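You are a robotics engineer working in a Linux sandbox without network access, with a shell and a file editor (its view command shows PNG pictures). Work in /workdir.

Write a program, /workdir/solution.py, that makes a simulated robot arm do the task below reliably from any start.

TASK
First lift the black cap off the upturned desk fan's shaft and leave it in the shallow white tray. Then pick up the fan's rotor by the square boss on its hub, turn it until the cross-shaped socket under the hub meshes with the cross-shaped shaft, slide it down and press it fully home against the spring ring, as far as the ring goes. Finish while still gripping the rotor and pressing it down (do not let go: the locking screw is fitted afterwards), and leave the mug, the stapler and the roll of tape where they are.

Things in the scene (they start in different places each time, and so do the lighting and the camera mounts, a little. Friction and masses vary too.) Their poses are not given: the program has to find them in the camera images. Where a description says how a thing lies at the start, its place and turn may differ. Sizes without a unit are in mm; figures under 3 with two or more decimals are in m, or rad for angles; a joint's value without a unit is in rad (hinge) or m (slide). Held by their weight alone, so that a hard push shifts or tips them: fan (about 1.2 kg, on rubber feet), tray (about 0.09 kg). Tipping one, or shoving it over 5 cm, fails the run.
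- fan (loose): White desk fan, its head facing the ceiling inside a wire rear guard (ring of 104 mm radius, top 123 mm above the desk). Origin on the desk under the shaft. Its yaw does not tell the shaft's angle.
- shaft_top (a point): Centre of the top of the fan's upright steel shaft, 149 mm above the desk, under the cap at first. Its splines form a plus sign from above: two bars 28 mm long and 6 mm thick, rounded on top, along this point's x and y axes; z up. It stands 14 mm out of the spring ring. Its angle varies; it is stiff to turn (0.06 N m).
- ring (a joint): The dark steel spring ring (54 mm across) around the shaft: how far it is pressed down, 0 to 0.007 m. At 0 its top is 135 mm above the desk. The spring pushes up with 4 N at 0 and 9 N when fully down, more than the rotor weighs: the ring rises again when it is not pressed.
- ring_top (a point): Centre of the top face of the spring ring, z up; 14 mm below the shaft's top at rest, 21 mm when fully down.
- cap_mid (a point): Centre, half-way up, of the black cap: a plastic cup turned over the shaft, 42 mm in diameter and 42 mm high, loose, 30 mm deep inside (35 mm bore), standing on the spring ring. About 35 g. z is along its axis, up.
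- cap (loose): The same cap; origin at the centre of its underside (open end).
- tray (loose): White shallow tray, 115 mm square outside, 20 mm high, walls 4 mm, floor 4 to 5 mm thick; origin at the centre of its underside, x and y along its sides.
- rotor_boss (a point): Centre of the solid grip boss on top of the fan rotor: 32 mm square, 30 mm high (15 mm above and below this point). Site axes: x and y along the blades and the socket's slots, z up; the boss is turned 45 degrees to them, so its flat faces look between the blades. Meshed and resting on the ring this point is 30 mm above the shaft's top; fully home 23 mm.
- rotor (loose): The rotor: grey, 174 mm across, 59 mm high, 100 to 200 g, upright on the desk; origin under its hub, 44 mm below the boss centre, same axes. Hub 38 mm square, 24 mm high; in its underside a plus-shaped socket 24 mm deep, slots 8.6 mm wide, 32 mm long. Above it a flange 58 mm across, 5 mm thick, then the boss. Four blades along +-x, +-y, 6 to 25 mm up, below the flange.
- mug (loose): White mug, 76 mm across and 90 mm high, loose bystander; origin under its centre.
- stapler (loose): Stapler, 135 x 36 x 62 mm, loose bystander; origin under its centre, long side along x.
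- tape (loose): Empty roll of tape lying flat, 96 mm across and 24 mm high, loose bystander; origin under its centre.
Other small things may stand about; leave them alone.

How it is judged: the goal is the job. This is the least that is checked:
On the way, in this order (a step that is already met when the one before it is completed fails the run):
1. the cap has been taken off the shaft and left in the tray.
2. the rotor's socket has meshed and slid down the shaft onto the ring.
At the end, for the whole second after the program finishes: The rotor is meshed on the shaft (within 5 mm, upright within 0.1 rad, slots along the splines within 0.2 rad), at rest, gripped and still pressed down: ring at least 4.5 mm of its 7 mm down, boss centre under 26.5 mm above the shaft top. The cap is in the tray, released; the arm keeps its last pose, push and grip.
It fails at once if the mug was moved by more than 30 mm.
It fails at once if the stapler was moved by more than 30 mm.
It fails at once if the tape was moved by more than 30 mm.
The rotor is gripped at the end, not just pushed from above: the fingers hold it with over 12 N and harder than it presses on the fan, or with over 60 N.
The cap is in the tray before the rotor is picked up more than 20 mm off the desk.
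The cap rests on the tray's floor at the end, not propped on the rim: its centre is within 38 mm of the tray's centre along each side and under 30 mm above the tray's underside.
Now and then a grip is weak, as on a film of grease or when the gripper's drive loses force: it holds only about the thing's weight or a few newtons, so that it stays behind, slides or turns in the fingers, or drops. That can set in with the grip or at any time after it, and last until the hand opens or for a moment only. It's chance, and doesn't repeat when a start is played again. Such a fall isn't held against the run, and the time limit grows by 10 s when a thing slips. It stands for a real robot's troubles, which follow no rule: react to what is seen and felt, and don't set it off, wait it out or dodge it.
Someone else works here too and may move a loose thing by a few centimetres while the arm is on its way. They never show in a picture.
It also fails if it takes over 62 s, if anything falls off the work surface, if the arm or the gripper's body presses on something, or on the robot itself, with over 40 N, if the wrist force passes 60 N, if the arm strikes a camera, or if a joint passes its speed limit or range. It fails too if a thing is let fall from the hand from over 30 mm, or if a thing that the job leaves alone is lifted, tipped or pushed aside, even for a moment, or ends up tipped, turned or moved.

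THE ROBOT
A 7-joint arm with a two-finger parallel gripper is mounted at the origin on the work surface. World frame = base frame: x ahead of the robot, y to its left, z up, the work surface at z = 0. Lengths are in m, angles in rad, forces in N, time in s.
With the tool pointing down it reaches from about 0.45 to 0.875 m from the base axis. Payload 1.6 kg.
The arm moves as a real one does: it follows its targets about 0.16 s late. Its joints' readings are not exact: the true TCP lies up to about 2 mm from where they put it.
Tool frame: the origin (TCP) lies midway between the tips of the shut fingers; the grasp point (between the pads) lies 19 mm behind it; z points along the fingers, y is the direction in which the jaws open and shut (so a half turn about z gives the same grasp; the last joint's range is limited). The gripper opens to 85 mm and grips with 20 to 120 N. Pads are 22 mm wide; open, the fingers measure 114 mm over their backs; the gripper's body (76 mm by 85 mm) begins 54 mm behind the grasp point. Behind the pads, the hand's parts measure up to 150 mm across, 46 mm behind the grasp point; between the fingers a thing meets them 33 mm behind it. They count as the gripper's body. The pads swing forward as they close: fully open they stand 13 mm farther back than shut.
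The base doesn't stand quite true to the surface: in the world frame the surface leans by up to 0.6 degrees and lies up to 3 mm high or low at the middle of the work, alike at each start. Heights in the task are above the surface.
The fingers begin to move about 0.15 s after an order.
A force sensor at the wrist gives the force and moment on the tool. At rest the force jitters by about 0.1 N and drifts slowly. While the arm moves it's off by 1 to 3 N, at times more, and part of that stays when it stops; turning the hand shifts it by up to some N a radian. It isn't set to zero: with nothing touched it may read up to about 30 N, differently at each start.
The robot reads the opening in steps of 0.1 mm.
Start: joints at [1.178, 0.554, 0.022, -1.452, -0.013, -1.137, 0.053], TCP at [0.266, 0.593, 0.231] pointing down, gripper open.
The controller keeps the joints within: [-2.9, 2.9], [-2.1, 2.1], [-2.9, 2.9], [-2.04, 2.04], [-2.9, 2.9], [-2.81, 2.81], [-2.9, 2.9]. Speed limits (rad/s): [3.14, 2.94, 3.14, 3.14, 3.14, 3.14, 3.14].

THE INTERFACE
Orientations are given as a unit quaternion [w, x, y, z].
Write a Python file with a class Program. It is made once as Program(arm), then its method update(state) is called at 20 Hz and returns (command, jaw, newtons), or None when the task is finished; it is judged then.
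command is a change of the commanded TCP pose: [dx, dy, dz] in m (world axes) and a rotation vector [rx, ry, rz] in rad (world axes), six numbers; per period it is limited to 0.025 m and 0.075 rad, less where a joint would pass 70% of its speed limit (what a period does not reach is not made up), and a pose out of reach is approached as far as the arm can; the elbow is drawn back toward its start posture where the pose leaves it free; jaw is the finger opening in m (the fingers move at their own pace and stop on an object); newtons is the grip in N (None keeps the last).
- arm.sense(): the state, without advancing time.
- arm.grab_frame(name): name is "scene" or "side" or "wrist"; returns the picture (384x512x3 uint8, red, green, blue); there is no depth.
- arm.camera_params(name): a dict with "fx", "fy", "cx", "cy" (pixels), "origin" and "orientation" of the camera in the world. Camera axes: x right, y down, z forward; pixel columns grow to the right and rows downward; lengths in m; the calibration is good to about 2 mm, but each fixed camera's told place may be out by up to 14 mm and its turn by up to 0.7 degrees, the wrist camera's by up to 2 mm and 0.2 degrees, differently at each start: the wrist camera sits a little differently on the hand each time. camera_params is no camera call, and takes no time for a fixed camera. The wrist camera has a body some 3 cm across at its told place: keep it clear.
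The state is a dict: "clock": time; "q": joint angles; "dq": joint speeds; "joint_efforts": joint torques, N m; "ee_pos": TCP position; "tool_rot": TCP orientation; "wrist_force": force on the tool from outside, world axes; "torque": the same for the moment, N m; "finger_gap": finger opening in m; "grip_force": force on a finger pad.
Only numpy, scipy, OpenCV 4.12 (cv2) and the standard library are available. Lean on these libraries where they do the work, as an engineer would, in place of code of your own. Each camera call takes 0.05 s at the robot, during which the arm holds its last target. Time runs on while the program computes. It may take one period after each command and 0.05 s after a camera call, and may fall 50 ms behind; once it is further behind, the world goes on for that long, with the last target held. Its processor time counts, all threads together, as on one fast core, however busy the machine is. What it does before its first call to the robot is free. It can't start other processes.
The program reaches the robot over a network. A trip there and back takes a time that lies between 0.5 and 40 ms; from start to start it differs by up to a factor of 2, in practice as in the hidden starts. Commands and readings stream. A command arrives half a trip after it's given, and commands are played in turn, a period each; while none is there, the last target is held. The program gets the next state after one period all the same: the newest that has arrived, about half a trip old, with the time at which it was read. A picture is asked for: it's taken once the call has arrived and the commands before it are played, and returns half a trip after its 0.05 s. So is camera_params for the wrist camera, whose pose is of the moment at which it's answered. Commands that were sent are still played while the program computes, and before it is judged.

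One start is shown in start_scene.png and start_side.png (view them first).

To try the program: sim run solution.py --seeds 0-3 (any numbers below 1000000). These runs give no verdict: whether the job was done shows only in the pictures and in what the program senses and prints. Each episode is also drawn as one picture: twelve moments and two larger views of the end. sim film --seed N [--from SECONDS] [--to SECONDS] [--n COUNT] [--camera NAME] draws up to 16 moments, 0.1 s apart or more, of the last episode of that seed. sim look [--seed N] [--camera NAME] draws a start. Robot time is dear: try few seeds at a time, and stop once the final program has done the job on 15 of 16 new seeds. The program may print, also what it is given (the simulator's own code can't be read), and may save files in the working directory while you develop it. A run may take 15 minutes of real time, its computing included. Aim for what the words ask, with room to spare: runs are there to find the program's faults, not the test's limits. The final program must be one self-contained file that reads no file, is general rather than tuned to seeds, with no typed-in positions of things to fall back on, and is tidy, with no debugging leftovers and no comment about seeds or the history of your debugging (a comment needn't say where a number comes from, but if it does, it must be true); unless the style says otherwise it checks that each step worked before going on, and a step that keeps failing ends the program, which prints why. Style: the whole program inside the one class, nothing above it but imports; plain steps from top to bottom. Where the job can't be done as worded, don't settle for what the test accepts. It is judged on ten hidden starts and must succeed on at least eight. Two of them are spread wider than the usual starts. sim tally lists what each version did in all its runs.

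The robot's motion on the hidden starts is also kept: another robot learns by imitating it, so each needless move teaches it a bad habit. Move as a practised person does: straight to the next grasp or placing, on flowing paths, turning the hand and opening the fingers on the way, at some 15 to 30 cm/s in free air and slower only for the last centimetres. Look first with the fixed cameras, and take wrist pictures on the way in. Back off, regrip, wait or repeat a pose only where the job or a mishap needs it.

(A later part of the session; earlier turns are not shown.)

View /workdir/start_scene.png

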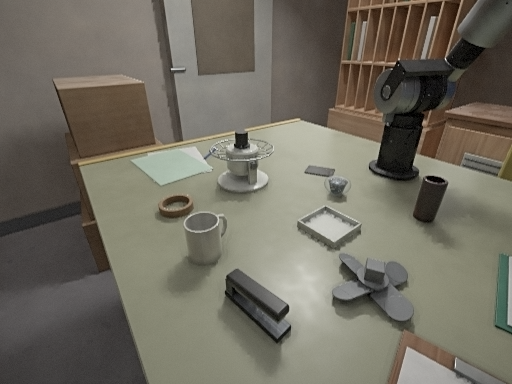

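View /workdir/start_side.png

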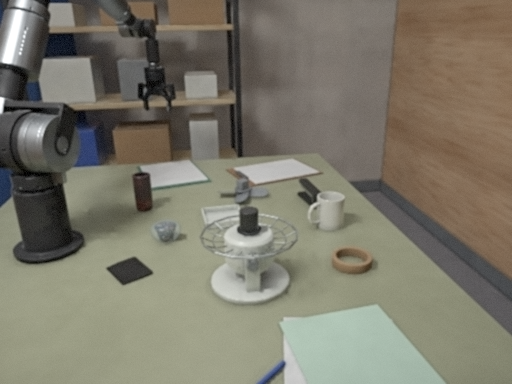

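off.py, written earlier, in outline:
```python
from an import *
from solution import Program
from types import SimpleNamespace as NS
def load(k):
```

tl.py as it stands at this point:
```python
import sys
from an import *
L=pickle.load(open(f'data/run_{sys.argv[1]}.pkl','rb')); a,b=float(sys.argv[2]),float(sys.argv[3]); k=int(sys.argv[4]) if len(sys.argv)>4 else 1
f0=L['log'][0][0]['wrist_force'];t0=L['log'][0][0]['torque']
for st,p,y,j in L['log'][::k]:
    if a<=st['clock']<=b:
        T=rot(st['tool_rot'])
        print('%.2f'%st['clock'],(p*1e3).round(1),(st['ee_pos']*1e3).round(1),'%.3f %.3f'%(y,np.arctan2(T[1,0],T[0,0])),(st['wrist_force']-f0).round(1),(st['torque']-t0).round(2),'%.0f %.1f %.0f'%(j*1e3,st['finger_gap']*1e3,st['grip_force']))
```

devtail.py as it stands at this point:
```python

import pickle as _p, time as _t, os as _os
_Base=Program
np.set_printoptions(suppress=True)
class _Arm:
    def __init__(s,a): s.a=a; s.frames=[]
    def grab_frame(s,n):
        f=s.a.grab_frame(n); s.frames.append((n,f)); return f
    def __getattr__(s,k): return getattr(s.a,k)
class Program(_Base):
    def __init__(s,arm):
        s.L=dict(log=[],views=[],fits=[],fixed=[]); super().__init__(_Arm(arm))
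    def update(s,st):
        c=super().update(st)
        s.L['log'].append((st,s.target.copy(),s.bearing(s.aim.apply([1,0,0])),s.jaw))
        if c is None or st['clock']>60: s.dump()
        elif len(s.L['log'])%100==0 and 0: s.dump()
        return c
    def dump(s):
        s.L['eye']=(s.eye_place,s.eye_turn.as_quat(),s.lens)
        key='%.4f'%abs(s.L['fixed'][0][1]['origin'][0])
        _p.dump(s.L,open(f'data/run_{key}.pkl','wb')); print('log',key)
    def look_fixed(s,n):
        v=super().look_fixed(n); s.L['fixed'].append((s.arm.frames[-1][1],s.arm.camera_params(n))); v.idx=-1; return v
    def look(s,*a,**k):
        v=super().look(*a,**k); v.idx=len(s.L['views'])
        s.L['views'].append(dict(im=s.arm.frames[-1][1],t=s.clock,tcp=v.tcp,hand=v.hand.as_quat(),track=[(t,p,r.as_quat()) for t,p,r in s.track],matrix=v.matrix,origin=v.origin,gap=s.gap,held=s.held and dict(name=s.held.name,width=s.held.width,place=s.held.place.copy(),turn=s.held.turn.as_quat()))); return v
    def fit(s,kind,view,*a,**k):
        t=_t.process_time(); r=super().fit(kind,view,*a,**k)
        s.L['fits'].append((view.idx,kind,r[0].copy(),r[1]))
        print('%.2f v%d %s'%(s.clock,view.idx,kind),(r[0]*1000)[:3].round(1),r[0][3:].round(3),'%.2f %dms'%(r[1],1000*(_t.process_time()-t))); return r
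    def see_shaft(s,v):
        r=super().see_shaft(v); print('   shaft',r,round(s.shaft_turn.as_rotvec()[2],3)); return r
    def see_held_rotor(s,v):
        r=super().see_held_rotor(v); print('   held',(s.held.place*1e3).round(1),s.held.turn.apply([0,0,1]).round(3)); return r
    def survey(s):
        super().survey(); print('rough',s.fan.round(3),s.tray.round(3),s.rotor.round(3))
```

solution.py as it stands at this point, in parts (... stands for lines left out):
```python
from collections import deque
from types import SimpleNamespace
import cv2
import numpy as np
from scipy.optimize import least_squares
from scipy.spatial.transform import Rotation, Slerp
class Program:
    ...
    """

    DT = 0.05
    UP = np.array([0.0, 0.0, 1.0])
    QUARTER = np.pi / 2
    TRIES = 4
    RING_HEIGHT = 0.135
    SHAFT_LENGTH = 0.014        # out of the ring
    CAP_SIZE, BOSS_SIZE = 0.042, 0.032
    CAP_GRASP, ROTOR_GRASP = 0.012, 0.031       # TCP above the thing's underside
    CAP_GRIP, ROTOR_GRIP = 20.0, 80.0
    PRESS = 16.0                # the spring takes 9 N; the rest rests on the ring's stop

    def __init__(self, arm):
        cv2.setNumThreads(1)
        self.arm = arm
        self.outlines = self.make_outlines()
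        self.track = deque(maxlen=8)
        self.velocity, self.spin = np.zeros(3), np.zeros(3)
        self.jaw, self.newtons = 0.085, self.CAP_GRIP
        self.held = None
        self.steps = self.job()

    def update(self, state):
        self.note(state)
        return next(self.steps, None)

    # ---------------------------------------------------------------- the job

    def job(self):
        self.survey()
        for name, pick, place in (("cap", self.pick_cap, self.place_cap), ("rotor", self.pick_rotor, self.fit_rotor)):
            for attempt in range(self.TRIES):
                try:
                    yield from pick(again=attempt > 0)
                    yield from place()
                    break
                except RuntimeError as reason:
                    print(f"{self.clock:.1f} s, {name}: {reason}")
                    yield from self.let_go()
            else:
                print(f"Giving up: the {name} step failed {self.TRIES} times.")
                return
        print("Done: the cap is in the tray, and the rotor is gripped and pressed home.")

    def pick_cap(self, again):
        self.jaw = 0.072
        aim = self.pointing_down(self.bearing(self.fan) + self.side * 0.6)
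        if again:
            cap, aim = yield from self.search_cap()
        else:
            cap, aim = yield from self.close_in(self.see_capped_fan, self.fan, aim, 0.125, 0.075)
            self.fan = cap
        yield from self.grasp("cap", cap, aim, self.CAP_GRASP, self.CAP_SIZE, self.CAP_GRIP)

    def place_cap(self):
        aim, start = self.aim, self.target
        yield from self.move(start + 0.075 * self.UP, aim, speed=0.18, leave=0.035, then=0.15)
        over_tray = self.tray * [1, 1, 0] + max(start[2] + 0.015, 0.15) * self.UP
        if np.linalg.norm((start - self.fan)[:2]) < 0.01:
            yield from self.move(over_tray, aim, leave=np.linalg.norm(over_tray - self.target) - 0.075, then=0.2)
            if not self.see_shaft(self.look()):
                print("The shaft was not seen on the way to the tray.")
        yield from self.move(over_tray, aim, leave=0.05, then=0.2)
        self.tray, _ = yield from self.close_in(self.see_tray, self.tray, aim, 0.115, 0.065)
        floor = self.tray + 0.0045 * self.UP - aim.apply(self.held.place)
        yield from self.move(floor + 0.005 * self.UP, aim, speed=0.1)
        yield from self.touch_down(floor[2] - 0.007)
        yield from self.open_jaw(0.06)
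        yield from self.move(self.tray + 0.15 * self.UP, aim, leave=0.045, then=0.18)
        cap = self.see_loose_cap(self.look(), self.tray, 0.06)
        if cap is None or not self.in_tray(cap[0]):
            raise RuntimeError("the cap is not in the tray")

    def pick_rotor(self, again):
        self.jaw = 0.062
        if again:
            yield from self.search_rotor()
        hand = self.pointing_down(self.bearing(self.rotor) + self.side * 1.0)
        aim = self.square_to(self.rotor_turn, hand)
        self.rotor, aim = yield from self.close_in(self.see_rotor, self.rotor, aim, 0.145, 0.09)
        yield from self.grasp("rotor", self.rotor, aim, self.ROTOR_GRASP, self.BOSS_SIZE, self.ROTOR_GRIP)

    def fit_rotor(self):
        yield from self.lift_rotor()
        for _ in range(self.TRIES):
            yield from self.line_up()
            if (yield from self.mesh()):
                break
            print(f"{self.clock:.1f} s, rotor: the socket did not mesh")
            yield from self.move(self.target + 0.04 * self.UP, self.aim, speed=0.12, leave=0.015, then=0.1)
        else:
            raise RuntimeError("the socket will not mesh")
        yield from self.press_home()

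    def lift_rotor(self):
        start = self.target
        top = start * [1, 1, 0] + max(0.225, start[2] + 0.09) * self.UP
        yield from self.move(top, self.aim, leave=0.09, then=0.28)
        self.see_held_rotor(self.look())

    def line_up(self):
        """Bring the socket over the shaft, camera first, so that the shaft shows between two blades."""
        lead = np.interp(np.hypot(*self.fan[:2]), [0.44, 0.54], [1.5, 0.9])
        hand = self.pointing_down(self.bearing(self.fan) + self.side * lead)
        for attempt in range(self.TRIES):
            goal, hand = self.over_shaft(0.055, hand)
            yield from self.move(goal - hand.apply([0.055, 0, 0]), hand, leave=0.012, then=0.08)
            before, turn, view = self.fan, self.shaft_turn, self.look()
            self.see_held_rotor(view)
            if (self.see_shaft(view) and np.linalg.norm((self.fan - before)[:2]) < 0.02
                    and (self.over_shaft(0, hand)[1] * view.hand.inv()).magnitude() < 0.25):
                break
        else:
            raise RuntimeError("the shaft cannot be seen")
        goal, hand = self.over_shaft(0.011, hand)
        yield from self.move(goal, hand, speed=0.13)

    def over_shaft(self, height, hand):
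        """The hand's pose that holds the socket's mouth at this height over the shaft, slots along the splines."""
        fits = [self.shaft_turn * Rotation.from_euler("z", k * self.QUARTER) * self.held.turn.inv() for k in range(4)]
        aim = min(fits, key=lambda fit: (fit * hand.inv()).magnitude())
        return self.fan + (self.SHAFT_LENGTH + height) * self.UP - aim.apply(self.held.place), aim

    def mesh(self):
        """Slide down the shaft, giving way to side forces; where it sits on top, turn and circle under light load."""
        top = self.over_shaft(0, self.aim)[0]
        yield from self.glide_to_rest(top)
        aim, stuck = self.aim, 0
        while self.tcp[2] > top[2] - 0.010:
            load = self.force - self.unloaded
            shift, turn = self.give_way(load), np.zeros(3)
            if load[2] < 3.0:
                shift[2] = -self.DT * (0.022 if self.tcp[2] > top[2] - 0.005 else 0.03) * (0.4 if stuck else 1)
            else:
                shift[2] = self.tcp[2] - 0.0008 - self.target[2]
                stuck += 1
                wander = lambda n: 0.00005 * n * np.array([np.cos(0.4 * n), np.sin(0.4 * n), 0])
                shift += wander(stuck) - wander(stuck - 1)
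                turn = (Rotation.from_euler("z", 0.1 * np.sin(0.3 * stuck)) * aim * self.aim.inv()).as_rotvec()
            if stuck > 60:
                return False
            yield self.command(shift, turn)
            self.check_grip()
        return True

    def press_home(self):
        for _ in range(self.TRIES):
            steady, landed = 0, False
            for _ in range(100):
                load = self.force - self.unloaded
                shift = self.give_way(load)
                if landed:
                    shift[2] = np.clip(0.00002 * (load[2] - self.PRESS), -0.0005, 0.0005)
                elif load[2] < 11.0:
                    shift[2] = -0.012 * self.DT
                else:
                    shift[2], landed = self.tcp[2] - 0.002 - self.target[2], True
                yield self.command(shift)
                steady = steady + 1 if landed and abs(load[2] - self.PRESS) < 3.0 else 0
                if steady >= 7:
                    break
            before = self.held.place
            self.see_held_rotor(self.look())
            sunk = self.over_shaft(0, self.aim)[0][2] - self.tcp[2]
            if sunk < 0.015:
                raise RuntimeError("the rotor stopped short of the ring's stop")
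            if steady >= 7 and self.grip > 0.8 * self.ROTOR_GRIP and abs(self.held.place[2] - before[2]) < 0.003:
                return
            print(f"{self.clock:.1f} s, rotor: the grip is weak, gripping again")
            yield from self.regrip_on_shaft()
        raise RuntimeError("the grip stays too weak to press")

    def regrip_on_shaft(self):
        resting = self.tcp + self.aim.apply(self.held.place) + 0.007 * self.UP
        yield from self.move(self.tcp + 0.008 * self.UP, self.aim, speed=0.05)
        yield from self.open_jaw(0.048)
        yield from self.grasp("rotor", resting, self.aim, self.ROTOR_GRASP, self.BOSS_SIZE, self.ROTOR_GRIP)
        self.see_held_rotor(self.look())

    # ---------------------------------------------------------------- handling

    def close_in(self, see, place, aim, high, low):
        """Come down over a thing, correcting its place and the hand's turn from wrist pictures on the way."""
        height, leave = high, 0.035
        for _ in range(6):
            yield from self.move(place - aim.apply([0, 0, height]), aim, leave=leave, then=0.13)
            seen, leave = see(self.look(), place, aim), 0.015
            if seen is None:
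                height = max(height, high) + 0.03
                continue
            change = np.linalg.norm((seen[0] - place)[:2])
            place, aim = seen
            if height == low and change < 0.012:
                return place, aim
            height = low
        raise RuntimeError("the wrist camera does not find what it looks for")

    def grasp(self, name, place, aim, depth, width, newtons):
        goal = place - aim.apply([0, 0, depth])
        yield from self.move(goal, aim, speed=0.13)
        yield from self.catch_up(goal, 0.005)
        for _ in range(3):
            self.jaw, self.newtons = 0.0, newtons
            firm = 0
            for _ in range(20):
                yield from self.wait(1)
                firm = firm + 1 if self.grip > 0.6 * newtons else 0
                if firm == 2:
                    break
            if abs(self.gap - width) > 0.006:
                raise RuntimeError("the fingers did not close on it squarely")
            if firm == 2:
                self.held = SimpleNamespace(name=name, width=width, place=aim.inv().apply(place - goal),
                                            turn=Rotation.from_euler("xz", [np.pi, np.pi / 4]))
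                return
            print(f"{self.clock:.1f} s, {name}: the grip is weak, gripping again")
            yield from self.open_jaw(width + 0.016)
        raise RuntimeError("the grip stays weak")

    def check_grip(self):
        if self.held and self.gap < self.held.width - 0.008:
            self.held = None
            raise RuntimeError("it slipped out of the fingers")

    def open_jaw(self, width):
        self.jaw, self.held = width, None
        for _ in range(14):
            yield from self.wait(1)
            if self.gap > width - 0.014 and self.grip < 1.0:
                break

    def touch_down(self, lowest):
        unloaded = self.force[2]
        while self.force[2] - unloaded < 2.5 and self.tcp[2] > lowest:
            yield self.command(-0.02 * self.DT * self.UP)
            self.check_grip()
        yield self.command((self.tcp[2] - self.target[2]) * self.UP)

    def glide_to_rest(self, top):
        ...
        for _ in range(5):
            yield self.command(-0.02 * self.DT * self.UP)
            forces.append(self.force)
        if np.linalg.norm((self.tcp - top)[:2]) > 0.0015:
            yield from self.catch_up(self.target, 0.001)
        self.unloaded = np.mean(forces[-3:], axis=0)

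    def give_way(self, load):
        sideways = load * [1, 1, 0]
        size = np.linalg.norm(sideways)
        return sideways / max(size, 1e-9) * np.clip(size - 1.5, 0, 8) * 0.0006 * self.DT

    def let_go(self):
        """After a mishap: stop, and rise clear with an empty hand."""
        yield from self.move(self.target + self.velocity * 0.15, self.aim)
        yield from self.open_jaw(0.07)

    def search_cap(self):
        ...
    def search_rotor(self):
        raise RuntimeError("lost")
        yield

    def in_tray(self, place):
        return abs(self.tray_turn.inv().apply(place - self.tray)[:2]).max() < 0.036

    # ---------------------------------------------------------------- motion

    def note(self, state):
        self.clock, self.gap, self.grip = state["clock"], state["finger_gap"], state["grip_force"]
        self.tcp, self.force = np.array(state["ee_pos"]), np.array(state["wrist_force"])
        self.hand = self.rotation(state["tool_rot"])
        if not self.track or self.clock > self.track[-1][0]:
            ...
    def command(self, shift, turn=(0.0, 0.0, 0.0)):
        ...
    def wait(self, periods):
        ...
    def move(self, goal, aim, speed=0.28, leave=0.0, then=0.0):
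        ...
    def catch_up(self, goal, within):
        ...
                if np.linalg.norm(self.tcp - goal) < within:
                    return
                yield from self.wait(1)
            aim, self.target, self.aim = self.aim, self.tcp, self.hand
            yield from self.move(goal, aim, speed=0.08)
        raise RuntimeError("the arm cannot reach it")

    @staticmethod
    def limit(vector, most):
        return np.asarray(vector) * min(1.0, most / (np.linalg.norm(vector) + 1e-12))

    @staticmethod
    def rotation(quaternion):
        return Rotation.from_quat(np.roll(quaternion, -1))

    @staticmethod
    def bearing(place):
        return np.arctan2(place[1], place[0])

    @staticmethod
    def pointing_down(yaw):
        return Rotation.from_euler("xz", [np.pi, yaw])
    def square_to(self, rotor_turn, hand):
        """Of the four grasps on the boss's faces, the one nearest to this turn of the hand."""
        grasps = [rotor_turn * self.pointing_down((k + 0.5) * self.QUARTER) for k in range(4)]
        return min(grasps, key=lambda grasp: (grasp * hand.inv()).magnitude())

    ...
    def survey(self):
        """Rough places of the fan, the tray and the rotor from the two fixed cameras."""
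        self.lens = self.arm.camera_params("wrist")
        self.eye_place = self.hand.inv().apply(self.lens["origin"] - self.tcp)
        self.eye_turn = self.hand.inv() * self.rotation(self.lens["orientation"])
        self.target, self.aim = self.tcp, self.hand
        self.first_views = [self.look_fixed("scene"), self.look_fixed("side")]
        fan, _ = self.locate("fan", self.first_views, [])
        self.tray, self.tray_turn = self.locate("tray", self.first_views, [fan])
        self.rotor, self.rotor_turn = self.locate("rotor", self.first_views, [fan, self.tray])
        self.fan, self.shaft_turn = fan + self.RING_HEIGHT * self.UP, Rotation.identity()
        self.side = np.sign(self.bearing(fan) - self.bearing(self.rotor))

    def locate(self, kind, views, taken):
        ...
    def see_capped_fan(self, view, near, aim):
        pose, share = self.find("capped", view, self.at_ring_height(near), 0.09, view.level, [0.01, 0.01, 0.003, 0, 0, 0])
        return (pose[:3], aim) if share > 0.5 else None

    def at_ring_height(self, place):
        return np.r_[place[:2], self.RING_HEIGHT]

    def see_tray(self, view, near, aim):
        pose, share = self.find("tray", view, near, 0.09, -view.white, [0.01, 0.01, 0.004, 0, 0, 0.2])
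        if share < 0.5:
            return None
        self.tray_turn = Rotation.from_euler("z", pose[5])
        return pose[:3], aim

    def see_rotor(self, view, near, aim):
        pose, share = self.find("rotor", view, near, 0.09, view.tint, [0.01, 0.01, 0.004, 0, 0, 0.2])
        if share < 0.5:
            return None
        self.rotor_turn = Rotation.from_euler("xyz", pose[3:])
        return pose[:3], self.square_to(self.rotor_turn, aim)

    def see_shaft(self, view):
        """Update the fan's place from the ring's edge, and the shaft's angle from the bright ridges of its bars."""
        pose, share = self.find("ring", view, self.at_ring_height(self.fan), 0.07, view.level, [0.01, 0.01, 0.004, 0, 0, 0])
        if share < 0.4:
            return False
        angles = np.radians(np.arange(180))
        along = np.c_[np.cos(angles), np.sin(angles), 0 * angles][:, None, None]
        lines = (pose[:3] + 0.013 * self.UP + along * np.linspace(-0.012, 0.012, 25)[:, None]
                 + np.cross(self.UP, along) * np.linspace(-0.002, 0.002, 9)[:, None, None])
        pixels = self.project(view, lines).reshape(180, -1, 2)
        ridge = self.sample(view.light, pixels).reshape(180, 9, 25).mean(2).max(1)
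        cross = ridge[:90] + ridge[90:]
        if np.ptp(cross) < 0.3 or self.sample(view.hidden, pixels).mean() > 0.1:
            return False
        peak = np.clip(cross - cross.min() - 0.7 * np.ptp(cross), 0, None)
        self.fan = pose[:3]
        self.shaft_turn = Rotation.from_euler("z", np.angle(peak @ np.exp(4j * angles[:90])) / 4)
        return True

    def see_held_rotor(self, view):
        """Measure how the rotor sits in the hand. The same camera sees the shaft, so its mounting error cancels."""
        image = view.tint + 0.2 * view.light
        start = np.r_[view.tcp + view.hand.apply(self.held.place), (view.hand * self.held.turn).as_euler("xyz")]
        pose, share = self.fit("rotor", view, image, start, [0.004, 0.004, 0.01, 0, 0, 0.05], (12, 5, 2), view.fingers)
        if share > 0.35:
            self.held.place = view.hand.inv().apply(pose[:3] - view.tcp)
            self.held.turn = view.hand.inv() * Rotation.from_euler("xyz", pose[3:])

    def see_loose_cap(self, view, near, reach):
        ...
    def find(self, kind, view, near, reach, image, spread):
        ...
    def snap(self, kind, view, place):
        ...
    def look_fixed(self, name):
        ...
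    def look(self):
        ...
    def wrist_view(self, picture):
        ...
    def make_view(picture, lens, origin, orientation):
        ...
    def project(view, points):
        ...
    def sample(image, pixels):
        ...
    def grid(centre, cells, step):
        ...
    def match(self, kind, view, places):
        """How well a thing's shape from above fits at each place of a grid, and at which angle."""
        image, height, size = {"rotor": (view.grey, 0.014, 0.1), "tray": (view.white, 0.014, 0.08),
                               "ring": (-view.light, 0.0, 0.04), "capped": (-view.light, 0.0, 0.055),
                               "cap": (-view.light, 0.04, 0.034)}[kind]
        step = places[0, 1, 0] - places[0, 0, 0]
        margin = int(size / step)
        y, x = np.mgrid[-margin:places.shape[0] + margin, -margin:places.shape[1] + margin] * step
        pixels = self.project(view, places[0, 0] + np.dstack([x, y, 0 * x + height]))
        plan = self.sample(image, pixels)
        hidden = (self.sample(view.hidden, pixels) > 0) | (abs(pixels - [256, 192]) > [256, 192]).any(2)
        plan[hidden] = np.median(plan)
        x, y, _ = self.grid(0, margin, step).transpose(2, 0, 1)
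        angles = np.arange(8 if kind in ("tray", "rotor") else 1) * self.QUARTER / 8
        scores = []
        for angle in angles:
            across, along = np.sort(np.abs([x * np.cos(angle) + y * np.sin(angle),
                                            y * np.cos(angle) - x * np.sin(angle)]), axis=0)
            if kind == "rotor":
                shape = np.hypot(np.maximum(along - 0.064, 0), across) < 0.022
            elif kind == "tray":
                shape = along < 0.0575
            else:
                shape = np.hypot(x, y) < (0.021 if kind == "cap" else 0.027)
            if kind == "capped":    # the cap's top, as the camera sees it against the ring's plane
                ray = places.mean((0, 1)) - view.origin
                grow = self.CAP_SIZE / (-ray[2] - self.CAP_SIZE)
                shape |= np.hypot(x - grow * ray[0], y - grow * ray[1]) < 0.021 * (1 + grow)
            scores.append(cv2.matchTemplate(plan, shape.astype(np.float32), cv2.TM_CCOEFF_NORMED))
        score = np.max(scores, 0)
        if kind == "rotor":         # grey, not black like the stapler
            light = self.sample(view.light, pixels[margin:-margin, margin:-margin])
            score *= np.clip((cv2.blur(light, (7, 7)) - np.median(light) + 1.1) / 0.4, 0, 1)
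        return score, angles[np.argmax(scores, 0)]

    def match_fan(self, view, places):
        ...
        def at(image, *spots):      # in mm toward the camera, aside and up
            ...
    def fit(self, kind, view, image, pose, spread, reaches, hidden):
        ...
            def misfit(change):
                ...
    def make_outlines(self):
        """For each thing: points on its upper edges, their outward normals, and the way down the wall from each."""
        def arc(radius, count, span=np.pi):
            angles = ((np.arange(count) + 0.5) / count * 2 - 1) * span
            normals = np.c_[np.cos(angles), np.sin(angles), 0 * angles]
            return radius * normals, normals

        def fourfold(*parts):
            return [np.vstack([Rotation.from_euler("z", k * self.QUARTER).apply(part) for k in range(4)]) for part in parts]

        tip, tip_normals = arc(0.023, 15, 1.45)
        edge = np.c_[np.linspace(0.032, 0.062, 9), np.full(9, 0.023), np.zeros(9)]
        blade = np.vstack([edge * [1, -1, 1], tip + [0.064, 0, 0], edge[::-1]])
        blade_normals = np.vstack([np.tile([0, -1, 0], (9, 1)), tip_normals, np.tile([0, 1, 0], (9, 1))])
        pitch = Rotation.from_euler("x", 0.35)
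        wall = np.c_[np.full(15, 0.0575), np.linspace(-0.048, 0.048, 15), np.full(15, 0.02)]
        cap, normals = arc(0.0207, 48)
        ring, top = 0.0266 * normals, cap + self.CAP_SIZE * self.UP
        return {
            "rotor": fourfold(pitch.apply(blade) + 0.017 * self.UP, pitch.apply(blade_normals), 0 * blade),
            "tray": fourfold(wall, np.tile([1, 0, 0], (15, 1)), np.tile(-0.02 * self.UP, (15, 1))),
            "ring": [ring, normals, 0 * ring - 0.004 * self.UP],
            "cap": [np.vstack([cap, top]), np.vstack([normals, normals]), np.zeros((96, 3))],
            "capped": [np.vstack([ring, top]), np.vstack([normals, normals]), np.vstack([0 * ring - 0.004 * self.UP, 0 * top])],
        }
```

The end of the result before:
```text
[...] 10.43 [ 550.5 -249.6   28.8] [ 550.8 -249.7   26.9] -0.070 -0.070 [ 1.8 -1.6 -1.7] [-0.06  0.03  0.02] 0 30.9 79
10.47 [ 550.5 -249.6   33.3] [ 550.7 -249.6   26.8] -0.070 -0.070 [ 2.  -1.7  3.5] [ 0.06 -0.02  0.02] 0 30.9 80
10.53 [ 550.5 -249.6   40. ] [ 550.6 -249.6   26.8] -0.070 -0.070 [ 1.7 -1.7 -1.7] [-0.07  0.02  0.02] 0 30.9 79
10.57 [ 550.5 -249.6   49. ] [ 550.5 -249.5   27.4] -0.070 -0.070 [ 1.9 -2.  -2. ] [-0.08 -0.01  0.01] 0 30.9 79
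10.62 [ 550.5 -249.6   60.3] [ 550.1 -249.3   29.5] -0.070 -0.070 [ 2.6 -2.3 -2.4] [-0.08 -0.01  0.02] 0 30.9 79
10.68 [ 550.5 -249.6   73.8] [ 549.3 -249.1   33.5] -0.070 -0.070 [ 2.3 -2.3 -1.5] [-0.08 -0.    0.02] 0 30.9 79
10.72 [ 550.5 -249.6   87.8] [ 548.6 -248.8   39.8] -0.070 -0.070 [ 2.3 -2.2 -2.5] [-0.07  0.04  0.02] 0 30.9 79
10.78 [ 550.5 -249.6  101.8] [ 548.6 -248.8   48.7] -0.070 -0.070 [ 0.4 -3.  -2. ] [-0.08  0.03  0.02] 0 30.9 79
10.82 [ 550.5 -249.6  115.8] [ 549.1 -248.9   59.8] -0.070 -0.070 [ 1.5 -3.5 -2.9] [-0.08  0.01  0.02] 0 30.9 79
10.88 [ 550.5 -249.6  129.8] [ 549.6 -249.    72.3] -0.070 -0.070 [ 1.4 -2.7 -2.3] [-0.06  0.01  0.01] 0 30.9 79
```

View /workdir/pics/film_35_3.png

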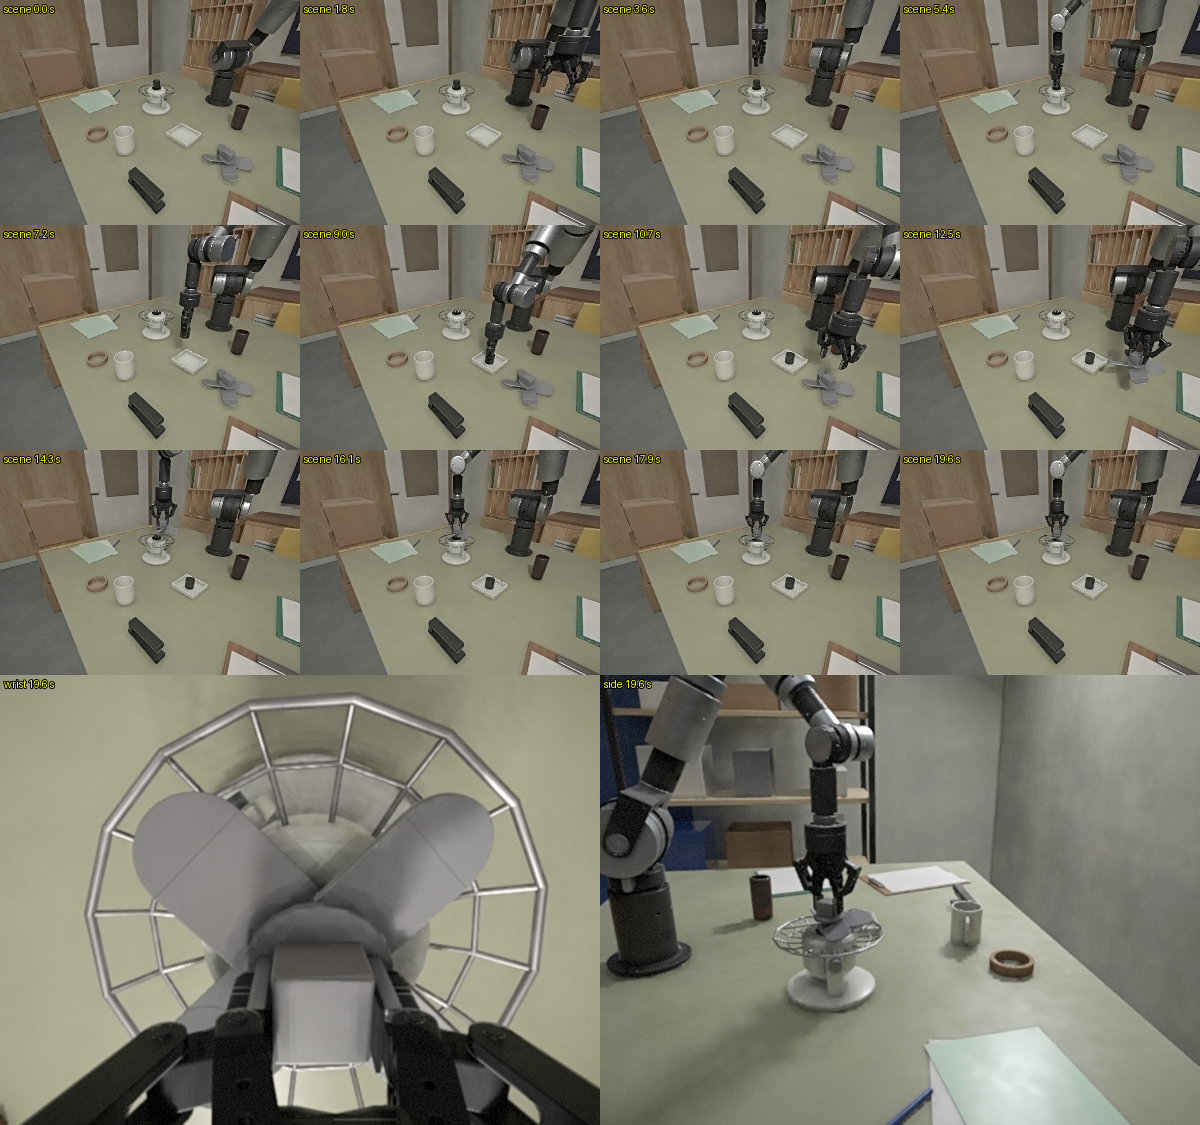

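```bash
cd /workdir; cat > t1.py <<'E'
from off import *
for k in '0.9262 0.9325 0.9430 0.9448'.split():
    L,P=load(k); F=np.array([l[0]['wrist_force'] for l in L['log']]); t4=L['views'][4]['t']
    i=[j for j,l in enumerate(L['log']) if l[0]['clock']>t4 and F[j,2]-F[0,2]>10][0]; zc=L['log'][i][0]['ee_pos'][2]
    f={(x[0],x[1]):x[2] for x in L['fits']}
    print(k,'true offset %.1f'%(1e3*(zc-f[4,'tray'][2]-.0045)),'ring-based %.1f'%(1e3*(f[1,'capped'][2]+.012-f[2,'ring'][2])))
    for i in (2,3,4):
        v=view(L,P,i); p,s=P.fit('cap',v,v.level,np.r_[v.tcp+v.hand.apply(P.held.place),0,0,0],[.002,.002,.008,0,0,0],(10,4,2),v.fingers)
        print((v.hand.inv().apply(p[:3]-v.tcp)*1e3).round(1),round(s,2))
E
python3 t1.py; python3 tl.py 0.9325 11.9 12.6;python3 tl.py 0.9430 9.7 10.4
```

```text
0.9262 true offset 7.9 ring-based 8.7
[-0.2 -0.2 10.5] 0.81
[-0.3 -0.3 10.6] 0.97
[-0.3 -0.2 10.7] 1.0
0.9325 true offset 10.7 ring-based 9.7
[-2.4 -2.2 13.1] 0.94
[-2.6 -2.2 13.1] 0.97
[-2.5 -2.2 13.2] 1.0
0.9430 true offset 10.1 ring-based 12.1
[ 0.2 -0.6 11.2] 0.84
[-0.1 -0.6 11.6] 1.0
[-0.1 -0.6 11.6] 1.0
0.9448 true offset 10.8 ring-based 11.1
[-2.1 -0.9 13.7] 0.91
[-2.1 -0.7 13.7] 1.0
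[-2.2 -0.7 13.8] 1.0
11.93 [416.8 258.5  31.5] [416.5 257.8  36.1] -1.283 -1.282 [-2.   1.4  0.2] [0.06 0.   0.02] 0 62.0 0
11.98 [416.8 258.5  31.5] [416.5 257.8  33.9] -1.283 -1.283 [-2.   0.9 -0.4] [0.06 0.   0.02] 0 62.0 0
12.03 [416.8 258.5  31.5] [416.6 258.   32.7] -1.283 -1.283 [-2.   1.5 -0.1] [0.06 0.   0.02] 0 62.0 0
12.08 [416.8 258.5  31.5] [416.8 258.1  32.2] -1.283 -1.283 [-2.1  1.5 -0.4] [ 0.05 -0.    0.02] 0 62.0 0
12.13 [416.8 258.5  31.5] [417.  258.3  32.1] -1.283 -1.283 [-2.3  1.6 -0.2] [ 0.06 -0.    0.02] 0 57.3 0
12.18 [416.8 258.5  31.5] [417.1 258.4  32.1] -1.283 -1.283 [-2.3  1.6  0.1] [ 0.07 -0.01  0.02] 0 50.1 0
12.23 [416.8 258.5  31.5] [417.1 258.5  32.1] -1.283 -1.283 [-2.4  1.7  0.1] [0.06 0.   0.02] 0 42.6 0
12.28 [416.8 258.5  31.5] [417.  258.5  32. ] -1.283 -1.283 [-3.4  0.9  0.2] [0.01 0.08 0.02] 0 35.1 0
12.33 [416.8 258.5  31.5] [417.2 258.7  32.2] -1.283 -1.283 [-3.9 -0.1 26.8] [-0.2   0.33  0.01] 0 30.8 80
12.38 [416.8 258.5  33.7] [417.2 258.7  32.3] -1.283 -1.283 [-2.8  0.1 14.1] [-0.17  0.02  0.02] 0 30.8 79
12.43 [416.8 258.5  38.2] [417.2 258.7  32.3] -1.283 -1.283 [-3.  -0.1 15.2] [-0.22  0.06  0.01] 0 30.8 79
12.48 [416.8 258.5  45. ] [417.2 258.7  32.3] -1.283 -1.283 [-2.3 -0.1 10.3] [-0.25 -0.08  0.02] 0 30.8 78
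12.53 [416.8 258.5  54. ] [416.9 258.7  32.5] -1.283 -1.284 [-2.4  1.6 -1.6] [ 0.08 -0.01  0.02] 0 30.8 79
12.58 [416.8 258.5  65.2] [415.6 258.3  34. ] -1.283 -1.285 [-2.2  2.3 -2.6] [0.09 0.02 0.03] 0 30.8 79
9.70 [ 462.7 -222.9   25.3] [ 462.3 -222.5   27.8] 0.902 0.902 [ 0.5 -0.8 -0.2] [ 0.02 -0.02  0.01] 0 62.0 0
9.75 [ 462.7 -222.9   25.3] [ 462.3 -222.7   26.5] 0.902 0.902 [ 0.2 -0.5 -0.3] [ 0.02 -0.02  0.  ] 0 62.0 0
9.80 [ 462.7 -222.9   25.3] [ 462.5 -222.8   26. ] 0.902 0.902 [ 0.  -0.4 -0.2] [ 0.02 -0.02 -0.  ] 0 62.0 0
9.85 [ 462.7 -222.9   25.3] [ 462.8 -223.    25.9] 0.902 0.902 [-0.  -0.1  0.1] [ 0.02 -0.02 -0.  ] 0 62.0 0
9.90 [ 462.7 -222.9   25.3] [ 462.9 -223.    25.9] 0.902 0.902 [-0.1 -0.2 -0.2] [ 0.02 -0.02 -0.  ] 0 57.3 0
9.95 [ 462.7 -222.9   25.3] [ 463.  -223.    25.9] 0.902 0.902 [-0.1 -0.2 -0.2] [ 0.01 -0.02 -0.  ] 0 50.1 0
10.00 [ 462.7 -222.9   25.3] [ 463.  -223.    25.8] 0.902 0.902 [-0.2 -0.2 -0. ] [ 0.02 -0.02  0.  ] 0 42.6 0
10.05 [ 462.7 -222.9   25.3] [ 463.  -223.    25.8] 0.902 0.902 [-0.1 -0.2  0. ] [ 0.02 -0.02  0.  ] 0 35.1 0
10.10 [ 462.7 -222.9   25.3] [ 463.2 -223.1   26. ] 0.902 0.902 [-0.7 -0.9 21. ] [0.15 0.43 0.  ] 0 30.9 80
10.15 [ 462.7 -222.9   27.5] [ 463.1 -223.1   26. ] 0.902 0.902 [-0.4 -0.7 13.7] [0.09 0.2  0.01] 0 30.9 79
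10.20 [ 462.7 -222.9   32. ] [ 463.2 -223.1   26. ] 0.902 0.902 [-0.6 -0.7 14.7] [0.12 0.27 0.01] 0 30.9 79
10.25 [ 462.7 -222.9   38.8] [ 463.2 -223.    26.1] 0.902 0.902 [-0.2 -1.3  8.8] [-0.03  0.14  0.01] 0 30.9 79
10.30 [ 462.7 -222.9   47.8] [ 463.  -222.8   26.4] 0.902 0.902 [ 0.5 -0.5 -2.1] [ 0.02 -0.04  0.  ] 0 30.9 79
10.35 [ 462.7 -222.9   59. ] [ 462.  -222.1   27.9] 0.902 0.901 [ 0.2 -0.2 -2.3] [ 0.03 -0.03  0.  ] 0 30.9 79
10.40 [ 462.7 -222.9   72.5] [ 460.9 -221.5   31.6] 0.902 0.900 [-0.8  0.1 -2.7] [0.04 0.   0.  ] 0 30.9 79
```

```bash
cd /workdir; python3 - <<'E'
s=open('solution.py').read()
def rep(a,b):
    global s
    assert s.count(a)==1,(s.count(a),a)
    s=s.replace(a,b)
def block(a,b,new):
    global s
    i=s.index(a);j=s.index(b,i); s=s[:i]+new+s[j:]
rep('''    SHAFT_LENGTH = 0.014        # out of the ring
''','''    SHAFT_LENGTH = 0.014        # out of the ring
    RING_TRAVEL = 0.007
''')
block("    CAP_GRASP, ROTOR_GRASP","\n    def __init__",'''    CAP_GRASP, ROTOR_GRASP = 0.013, 0.031       # TCP above the thing's underside
    CAP_GRIP, ROTOR_GRIP, FIRM_GRIP = 20.0, 40.0, 80.0
    PRESS = 13.0                # at least: the spring takes 9 N, the rest bears on the ring's stop
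''')
rep("        self.held = None\n        self.steps","        self.held, self.shaft_turn = None, None\n        self.steps")
block("    def job(self):","    # ---------------------------------------------------------------- handling",'''    def job(self):
        self.survey()
        for name, pick, place in (("cap", self.pick_cap, self.place_cap), ("rotor", self.pick_rotor, self.fit_rotor)):
            for attempt in range(self.TRIES):
                try:
                    if attempt:
                        yield from self.back_off()
                    if not self.held:
                        yield from pick(lost=attempt > 0)
                    if self.held:
                        yield from place()
                    break
                except RuntimeError as reason:
                    print(f"{self.clock:.1f} s, {name}: {reason}")
            else:
                print(f"Giving up: the {name} step failed {self.TRIES} times.")
                return
        print("Done: the cap is in the tray, and the rotor is gripped and pressed home.")

    def pick_cap(self, lost):
        self.jaw = 0.072
        cap = (yield from self.search(self.spot_cap)) if lost else self.fan
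        if lost and self.in_tray(cap):
            return
        if self.on_shaft(cap):
            aim = self.pointing_down(self.bearing(cap) + self.side * 0.6)
            self.fan, aim = yield from self.close_in(self.see_capped_fan, cap, aim, 0.125, 0.065)
            cap = self.fan
        else:
            cap, aim = yield from self.close_in(self.see_loose_cap, cap, self.clear_of_guard(cap), 0.14, 0.08)
            yield from self.move(cap - aim.apply([0, 0, 0.04]), aim, speed=0.1, leave=0.005, then=0.03)
        yield from self.grasp("cap", cap, aim, 0.15 if self.on_shaft(cap) else 0.025)

    def place_cap(self):
        aim = self.pointing_down(self.bearing(self.aim.apply([1, 0, 0]))) if self.held.tilted else self.aim
        from_shaft = self.on_shaft(self.held.source)
        height = max(self.target[2] + 0.075, 0.2)
        yield from self.move(self.clear_above(height), self.aim, speed=0.2, leave=0.04, then=0.17)
        over_tray = self.tray * [1, 1, 0] + (height - 0.06 if from_shaft else height) * self.UP
        if from_shaft:
            yield from self.move(over_tray, aim, leave=np.linalg.norm(over_tray - self.target) - 0.08, then=0.22)
            self.see_shaft(self.look())
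        yield from self.move(over_tray, aim, leave=0.05, then=0.2)
        self.tray, _ = yield from self.close_in(self.see_tray, self.tray, aim, 0.115, 0.06)
        yield from self.set_down(self.tray + 0.0045 * self.UP, aim)
        yield from self.move(self.tray + 0.15 * self.UP, aim, leave=0.045, then=0.2)
        cap = self.spot_cap(self.look(), self.tray, 0.06)
        if cap is None or not self.in_tray(cap):
            raise RuntimeError("it is not in the tray")

    def pick_rotor(self, lost):
        self.jaw = 0.062
        if lost and self.target[2] > 0.14:
            self.rotor = yield from self.search(self.spot_rotor)
        hand = self.aim if lost else self.pointing_down(self.bearing(self.rotor) + self.side * 1.0)
        aim = self.square_to(self.rotor_turn, hand)
        self.rotor, aim = yield from self.close_in(self.see_rotor, self.rotor, aim, 0.14, 0.075)
        yield from self.grasp("rotor", self.rotor, aim, 0.15)

    def fit_rotor(self):
        if not self.on_shaft(self.tcp + self.hand.apply(self.held.place)):
            yield from self.lift_rotor()
            yield from self.line_up()
            yield from self.mesh()
        yield from self.press_home()

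    def lift_rotor(self):
        """Lift it clear of the mug and the guard. If it is seen or felt to slip, put it back for a new grip."""
        if self.target[2] < 0.1:
            yield from self.move(self.clear_above(0.23), self.aim, leave=0.095, then=0.28)
            self.see_held(self.look())
            if self.held.place[2] > self.ROTOR_GRASP + 0.009 or self.grip < 0.3 * self.newtons:
                yield from self.set_down(self.held.source, self.aim)
                raise RuntimeError("it slips in the fingers, put back")
        elif self.target[2] < 0.21:
            yield from self.move(self.clear_above(0.24), self.aim, speed=0.15, leave=0.02, then=0.1)
        self.newtons = self.FIRM_GRIP

    def line_up(self):
        """Bring the socket over the shaft, camera first, so that the shaft shows between two blades."""
        lead = np.interp(np.hypot(*self.fan[:2]), [0.44, 0.54], [1.5, 0.9])
        hand = self.pointing_down(self.bearing(self.fan) + self.side * lead)
        for attempt in range(3):
            goal, hand = self.over_shaft(0.055 + 0.015 * attempt, hand)
            yield from self.move(goal - hand.apply([0.055, 0, 0]), hand, leave=0.012, then=0.09)
            view = self.look()
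            self.see_held(view)
            if self.see_shaft(view) and self.angle_between(self.over_shaft(0, hand)[1], view.hand) < 0.2:
                yield from self.move(*self.over_shaft(0.010, hand), speed=0.14)
                return
        raise RuntimeError("the shaft cannot be seen")

    def over_shaft(self, height, hand):
        """The hand's pose that holds the socket's mouth at this height over the shaft, slots along the splines."""
        turn = self.shaft_turn or hand * self.held.turn
        aims = [turn * Rotation.from_euler("z", k * self.QUARTER) * self.held.turn.inv() for k in range(4)]
        aim = min(aims, key=lambda aim: self.angle_between(aim, hand))
        return self.fan + (self.SHAFT_LENGTH + height) * self.UP - aim.apply(self.held.place), aim

    def mesh(self):
        """Slide down the shaft, giving way to side forces. While it sits on top, turn and circle under a light load."""
        aim, forces, stuck = self.aim, [], 0
        for _ in range(5):
            yield self.command(-0.02 * self.DT * self.UP)
            forces.append(self.force)
        if np.linalg.norm((self.tcp - self.target)[:2]) > 0.002:
            yield from self.catch_up(self.target, 0.001)
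        self.unloaded = np.median(forces, axis=0)
        while (depth := self.depth()) < 0.010:
            load = self.force - self.unloaded
            shift, turn = self.give_way(load), np.zeros(3)
            if load[2] < 3.0:
                shift[2] = -self.DT * (0.008 if stuck and depth < 0.005 else 0.014 if depth < 0.003 else 0.03)
            else:
                stuck += 1
                shift[2] = self.tcp[2] - 0.0005 - self.target[2]
                shift[:2] += 0.00002 * stuck * np.array([np.cos(0.4 * stuck), np.sin(0.4 * stuck)])
                turn = (Rotation.from_euler("z", 0.1 * np.sin(0.3 * stuck)) * aim * self.aim.inv()).as_rotvec()
                if stuck % 15 == 1:
                    self.see_held(self.look())
                if stuck > 50:
                    raise RuntimeError("the socket does not mesh")
            yield self.command(shift, turn)
            self.check_grip()

    def press_home(self):
        """Press until the force shows the ring's stop, then make sure of the depth and the grip."""
        self.newtons = self.FIRM_GRIP
        home = self.SHAFT_LENGTH + self.RING_TRAVEL
        for _ in range(self.TRIES):
            steady = 0
            for _ in range(120):
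                load = self.force - self.unloaded
                shift = self.give_way(load)
                if load[2] < self.PRESS:
                    near_stop = load[2] > 7.0 or self.depth() + self.tcp[2] - self.target[2] > home - 0.002
                    shift[2], steady = -self.DT * (0.005 if near_stop else 0.02), 0
                elif load[2] > 2 * self.PRESS:
                    shift[2], steady = 0.004 * self.DT, 0
                else:
                    steady += 1
                yield self.command(shift)
                self.check_grip()
                if steady == 7:
                    break
            before = self.held.place[2]
            self.see_held(self.look())
            if self.depth() < home - 0.006:
                raise RuntimeError("it stopped short of the ring's stop")
            if steady == 7 and self.grip > 0.8 * self.FIRM_GRIP and abs(self.held.place[2] - before) < 0.003:
                return
            print(f"{self.clock:.1f} s, rotor: the grip is weak, gripping again on the shaft")
            resting = self.tcp + self.hand.apply(self.held.place) + self.RING_TRAVEL * self.UP
            yield from self.move(self.tcp + self.RING_TRAVEL * self.UP, self.aim, speed=0.05)
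            yield from self.open_jaw(0.05)
            yield from self.grasp("rotor", resting, self.aim, 0.05)
            self.newtons = self.FIRM_GRIP
            self.see_held(self.look())
        raise RuntimeError("the grip stays too weak to press")

    def depth(self):
        """How far the socket's mouth is below the shaft's top."""
        return self.fan[2] + self.SHAFT_LENGTH - (self.tcp + self.hand.apply(self.held.place))[2]

    def on_shaft(self, place):
        return np.linalg.norm((place - self.fan)[:2]) < 0.008 and abs(place[2] - self.fan[2]) < 0.009

    def in_tray(self, place):
        return abs(self.tray_turn.inv().apply(place - self.tray)[:2]).max() < 0.036

''')
block("    def grasp(self","    def check_grip",'''    def grasp(self, name, place, aim, speed):
        depth, width, self.newtons = {"cap": (self.CAP_GRASP, self.CAP_SIZE, self.CAP_GRIP),
                                      "rotor": (self.ROTOR_GRASP, self.BOSS_SIZE, self.ROTOR_GRIP)}[name]
        goal = place - aim.apply([0, 0, depth])
        yield from self.move(goal, aim, speed=speed)
        yield from self.catch_up(goal, 0.006)
        for _ in range(3):
            self.jaw, firm = 0.0, 0
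            for _ in range(20):
                self.unloaded = self.force if self.gap > width + 0.008 else self.unloaded
                yield from self.wait(1)
                firm = firm + 1 if self.grip > 0.6 * self.newtons else 0
                if firm == 2:
                    break
            if abs(self.gap - width) > 0.006 and (firm == 2 or self.gap < width):
                raise RuntimeError("the fingers did not close on it squarely")
            if firm == 2:
                self.held = SimpleNamespace(name=name, width=width, source=place, place=np.array([0, 0, depth]),
                                            turn=self.pointing_down(np.pi / 4), doubt=0.008, tilted=False)
                return
            print(f"{self.clock:.1f} s, {name}: the grip is weak, gripping again")
            yield from self.open_jaw(width + 0.018)
        raise RuntimeError("the grip stays weak")

''')
block("    def touch_down","    def give_way",'''    def set_down(self, place, aim):
        """Lower the held thing to a place, the last millimetres by feel, and open the hand."""
        goal, doubt = place - aim.apply(self.held.place), self.held.doubt
        yield from self.move(goal + doubt * self.UP, aim, speed=0.15)
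        unloaded = self.force[2]
        while self.force[2] - unloaded < 3.0 and self.target[2] > goal[2] - doubt:
            yield self.command(-0.007 * self.DT * self.UP)
            self.check_grip()
        if self.force[2] - unloaded >= 3.0:
            yield self.command((self.tcp[2] + 0.0005 - self.target[2]) * self.UP)
        yield from self.open_jaw(self.held.width + 0.018)

''')
block("    def let_go","    # ---------------------------------------------------------------- motion",'''    def back_off(self):
        """After a mishap: come to a stop, open the hand if it is empty, and rise clear."""
        stop = self.target + 0.15 * self.velocity
        if not self.held and self.gap < 0.055:
            self.jaw = 0.062
            yield from self.move(stop, self.aim)
            yield from self.open_jaw(0.062)
        yield from self.move(stop + 0.035 * self.UP, self.aim, speed=0.15, leave=0.015, then=0.1)

    def search(self, spot):
        """Look for a lost thing from high up: first from where the hand is, then from over the tray and the fan."""
        for place in (self.target, self.tray, self.fan, self.rotor):
            here = place is self.target
            aim = self.pointing_down(self.bearing(self.aim.apply([1, 0, 0])) if here else self.bearing(place))
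            if not here and self.target[2] < 0.25:
                yield from self.move(self.clear_above(0.28), aim, leave=0.03, then=0.15)
            yield from self.move(place * [1, 1, 0] + 0.28 * self.UP, aim)
            found = spot(self.look(), self.target * [1, 1, 0], 0.22)
            if found is not None:
                return found
        raise RuntimeError("it cannot be found")

    def clear_above(self, height):
        return np.r_[self.target[:2], height]

    def clear_of_guard(self, place):
        """A turn of the hand for a thing beside the fan: narrow side to the guard, and leaning away if it is close."""
        away = (place - self.fan)[:2]
        if place[2] > 0.05 or np.linalg.norm(away) > 0.2:
            return self.aim
        lean = np.interp(np.linalg.norm(away), [0.11, 0.17], [0.5, 0.0])
        return Rotation.from_rotvec(lean * np.cross(self.UP, np.r_[away, 0]) / np.linalg.norm(away)) * self.aim

''')
rep('''    @staticmethod
    def bearing''','''    @staticmethod
    def angle_between(one, other):
        return (one * other.inv()).magnitude()

    @staticmethod
    def bearing''')
rep("key=lambda grasp: (grasp * hand.inv()).magnitude())","key=lambda grasp: self.angle_between(grasp, hand))")
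rep("self.fan, self.shaft_turn = fan + self.RING_HEIGHT * self.UP, Rotation.identity()","self.fan = self.at_ring_height(fan)")
rep("self.target, self.aim = self.tcp, self.hand\n        self.first","self.target, self.aim, self.unloaded = self.tcp, self.hand, self.force\n        self.first")
rep('''    def see_tray(self, view, near, aim):
''','''    def see_tray(self, view, near, aim):
        self.see_held(view)
''')
block("    def see_rotor(","    def see_shaft",'''    def see_rotor(self, view, near, aim):
        pose, share = self.find_rotor(view, near, 0.09)
        if share < 0.45:
            return None
        self.rotor_turn = Rotation.from_euler("xyz", pose[3:])
        return pose[:3], self.square_to(self.rotor_turn, aim)

    def spot_rotor(self, view, near, reach):
        """A dropped rotor, on the desk or on the fan."""
        pose, share = max(self.find_rotor(view, near, reach), self.find_rotor(view, self.fan, 0.07), key=lambda fit: fit[1])
        if share < 0.4:
            return None
        self.rotor_turn = Rotation.from_euler("xyz", pose[3:])
        return pose[:3]

    def find_rotor(self, view, near, reach):
        upright = self.find("rotor", view, near, reach, view.tint, [0.01, 0.01, 0.004, 0, 0, 0.2])
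        return self.or_tilted(view, upright, 0.6, view.hidden)

    def or_tilted(self, view, upright, enough, hidden):
        """The rotor's fit as it is, unless that is poor and a leaning rotor explains the picture clearly better."""
        if upright[1] >= enough:
            return upright
        tilted = self.fit("rotor", view, view.tint + 0.2 * view.light, upright[0], [0.01, 0.01, 0.02, 0.3, 0.3, 0.2],
                          (16, 10, 5, 2), hidden)
        return tilted if tilted[1] > upright[1] + 0.2 else upright

''')
block("    def see_held_rotor","    def find(",'''    def see_held(self, view):
        """Measure how a thing sits in the hand. The same camera sees where it goes, so its mounting error cancels."""
        held = self.held
        start = np.r_[view.tcp + view.hand.apply(held.place), (view.hand * held.turn).as_euler("xyz")]
        if held.name == "cap":
            pose, share = self.fit("cap", view, view.level, start, [0.003, 0.003, 0.01, 0, 0, 0], (12, 5, 2), view.fingers)
        else:
            fit = self.fit("rotor", view, view.tint + 0.2 * view.light, start, [0.004, 0.004, 0.01, 0, 0, 0.05],
                           (12, 5, 2), view.fingers)
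            pose, share = self.or_tilted(view, fit, 0.45, view.fingers)
        if share > (0.6 if held.name == "cap" else 0.3):
            held.place, held.doubt = view.hand.inv().apply(pose[:3] - view.tcp), 0.002
            held.turn = view.hand.inv() * Rotation.from_euler("xyz", pose[3:])
        elif self.grip < 0.05 and share < 0.15:
            self.held = None
            raise RuntimeError("it is gone from the fingers")

    def spot_cap(self, view, near, reach):
        """The cap wherever it has come to lie: a black patch of its size on the desk, in the tray or on the fan."""
        bare = reach > 0.1 and self.see_shaft(view)
        best = (0.4, None, 0.0)
        for height, inner, outer in ((0.002, 0.085, 1.0), (0.114, 0.055, 0.11), (self.RING_HEIGHT, 0.02 * bare, 0.055)):
            places = self.grid(np.r_[near[:2], height], round(reach / 0.003), 0.003)
            distance = np.linalg.norm((places - self.fan)[..., :2], axis=2)
            allowed = (distance >= inner) & (distance < outer) & (abs(near[2] - height) < 0.01 or reach > 0.1)
            if not allowed.any():
                continue
            score, angle = self.match("cap", view, places)
            if height < 0.01 and reach > 0.1:       # what was dark from the start is something else
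                first = self.sample(self.first_views[0].light, self.project(self.first_views[0], places))
                allowed &= cv2.erode(first, np.ones((5, 5))) > np.median(first) - 0.6
            spot = np.unravel_index((score * allowed).argmax(), score.shape)
            if score[spot] > best[0]:
                best = (score[spot], places[spot], angle[spot])
        self.cap_turn = Rotation.from_euler("z", best[2] - np.pi / 4)
        return best[1]

    def see_loose_cap(self, view, near, aim):
        place = self.spot_cap(view, near, 0.05)
        if place is None:
            return None
        lean = aim * self.pointing_down(self.bearing(aim.apply([1, 0, 0]))).inv()
        return place, lean * self.square_to(self.cap_turn, aim)

''')
rep('"cap": (-view.light, 0.04, 0.034)','"cap": (-view.light - 2 * view.tint, 0.033, 0.036)')
rep('angles = np.arange(8 if kind in ("tray", "rotor") else 1)','angles = np.arange(1 if kind in ("ring", "capped") else 8)')
rep('''            else:
                shape = np.hypot(x, y) < (0.021 if kind == "cap" else 0.027)
''','''            elif kind == "cap":     # round if it stands, square if it lies
                shape = (along < 0.021) & (np.hypot(x, y) < 0.027)
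            else:
                shape = np.hypot(x, y) < 0.027
''')
rep("np.full(15, 0.0575)","np.full(15, 0.0581)")
rep("leave=leave, then=0.13)","leave=leave, then=0.15)")
rep('''        aim = self.pointing_down(self.bearing(self.aim.apply([1, 0, 0]))) if self.held.tilted else self.aim
        from_shaft = self.on_shaft(self.held.source)
''','''        aim, from_shaft = self.aim, self.on_shaft(self.held.source)
''')
rep(", doubt=0.008, tilted=False)",", doubt=0.008)")
rep("turn=self.pointing_down(np.pi / 4), doubt","turn=self.pointing_down(np.pi / 4) if name == 'rotor' else aim.inv(), doubt")
rep("turn = self.shaft_turn or hand * self.held.turn","turn = hand * self.held.turn if self.shaft_turn is None else self.shaft_turn")
open('solution.py','w').write(s)
d=open('devtail.py').read()
d=d.replace("see_held_rotor","see_held").replace("round(s.shaft_turn.as_rotvec()[2],3))","r and round(s.shaft_turn.as_rotvec()[2],3))")
d+='''    def spot_cap(s,*a):
        r=super().spot_cap(*a); print('   spot_cap',r); return r
'''
open('devtail.py','w').write(d)
E
cat > t2.py <<'E'
from off import *
import glob
for f in sorted(glob.glob('data/run_*')):
    L,P=load(f[9:-4]); F={(x[0],x[1]):x[2] for x in L['fits']}
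    P.fan=F[2,'ring'][:3]; tray=F[4,'tray'][:3]; v=view(L,P,5)
    sc,_=P.match('cap',v,P.grid(tray,20,.003))
    print(f,P.spot_cap(v,tray,.06)-tray,sc.max(),[P.see_shaft(view(L,P,i)) for i in (0,1,2,9)])
E
python3 t2.py
```

```text
data/run_0.9262.pkl [ 0.     -0.003   0.0042] 0.78922373 [False, False, True, True]
data/run_0.9325.pkl [ 0.006  -0.003   0.0059] 0.7595697 [False, False, True, True]
data/run_0.9430.pkl [ 0.     -0.003   0.0056] 0.84414274 [False, False, True, True]
data/run_0.9448.pkl [0.     0.     0.0038] 0.8174854 [False, False, True, True]
```

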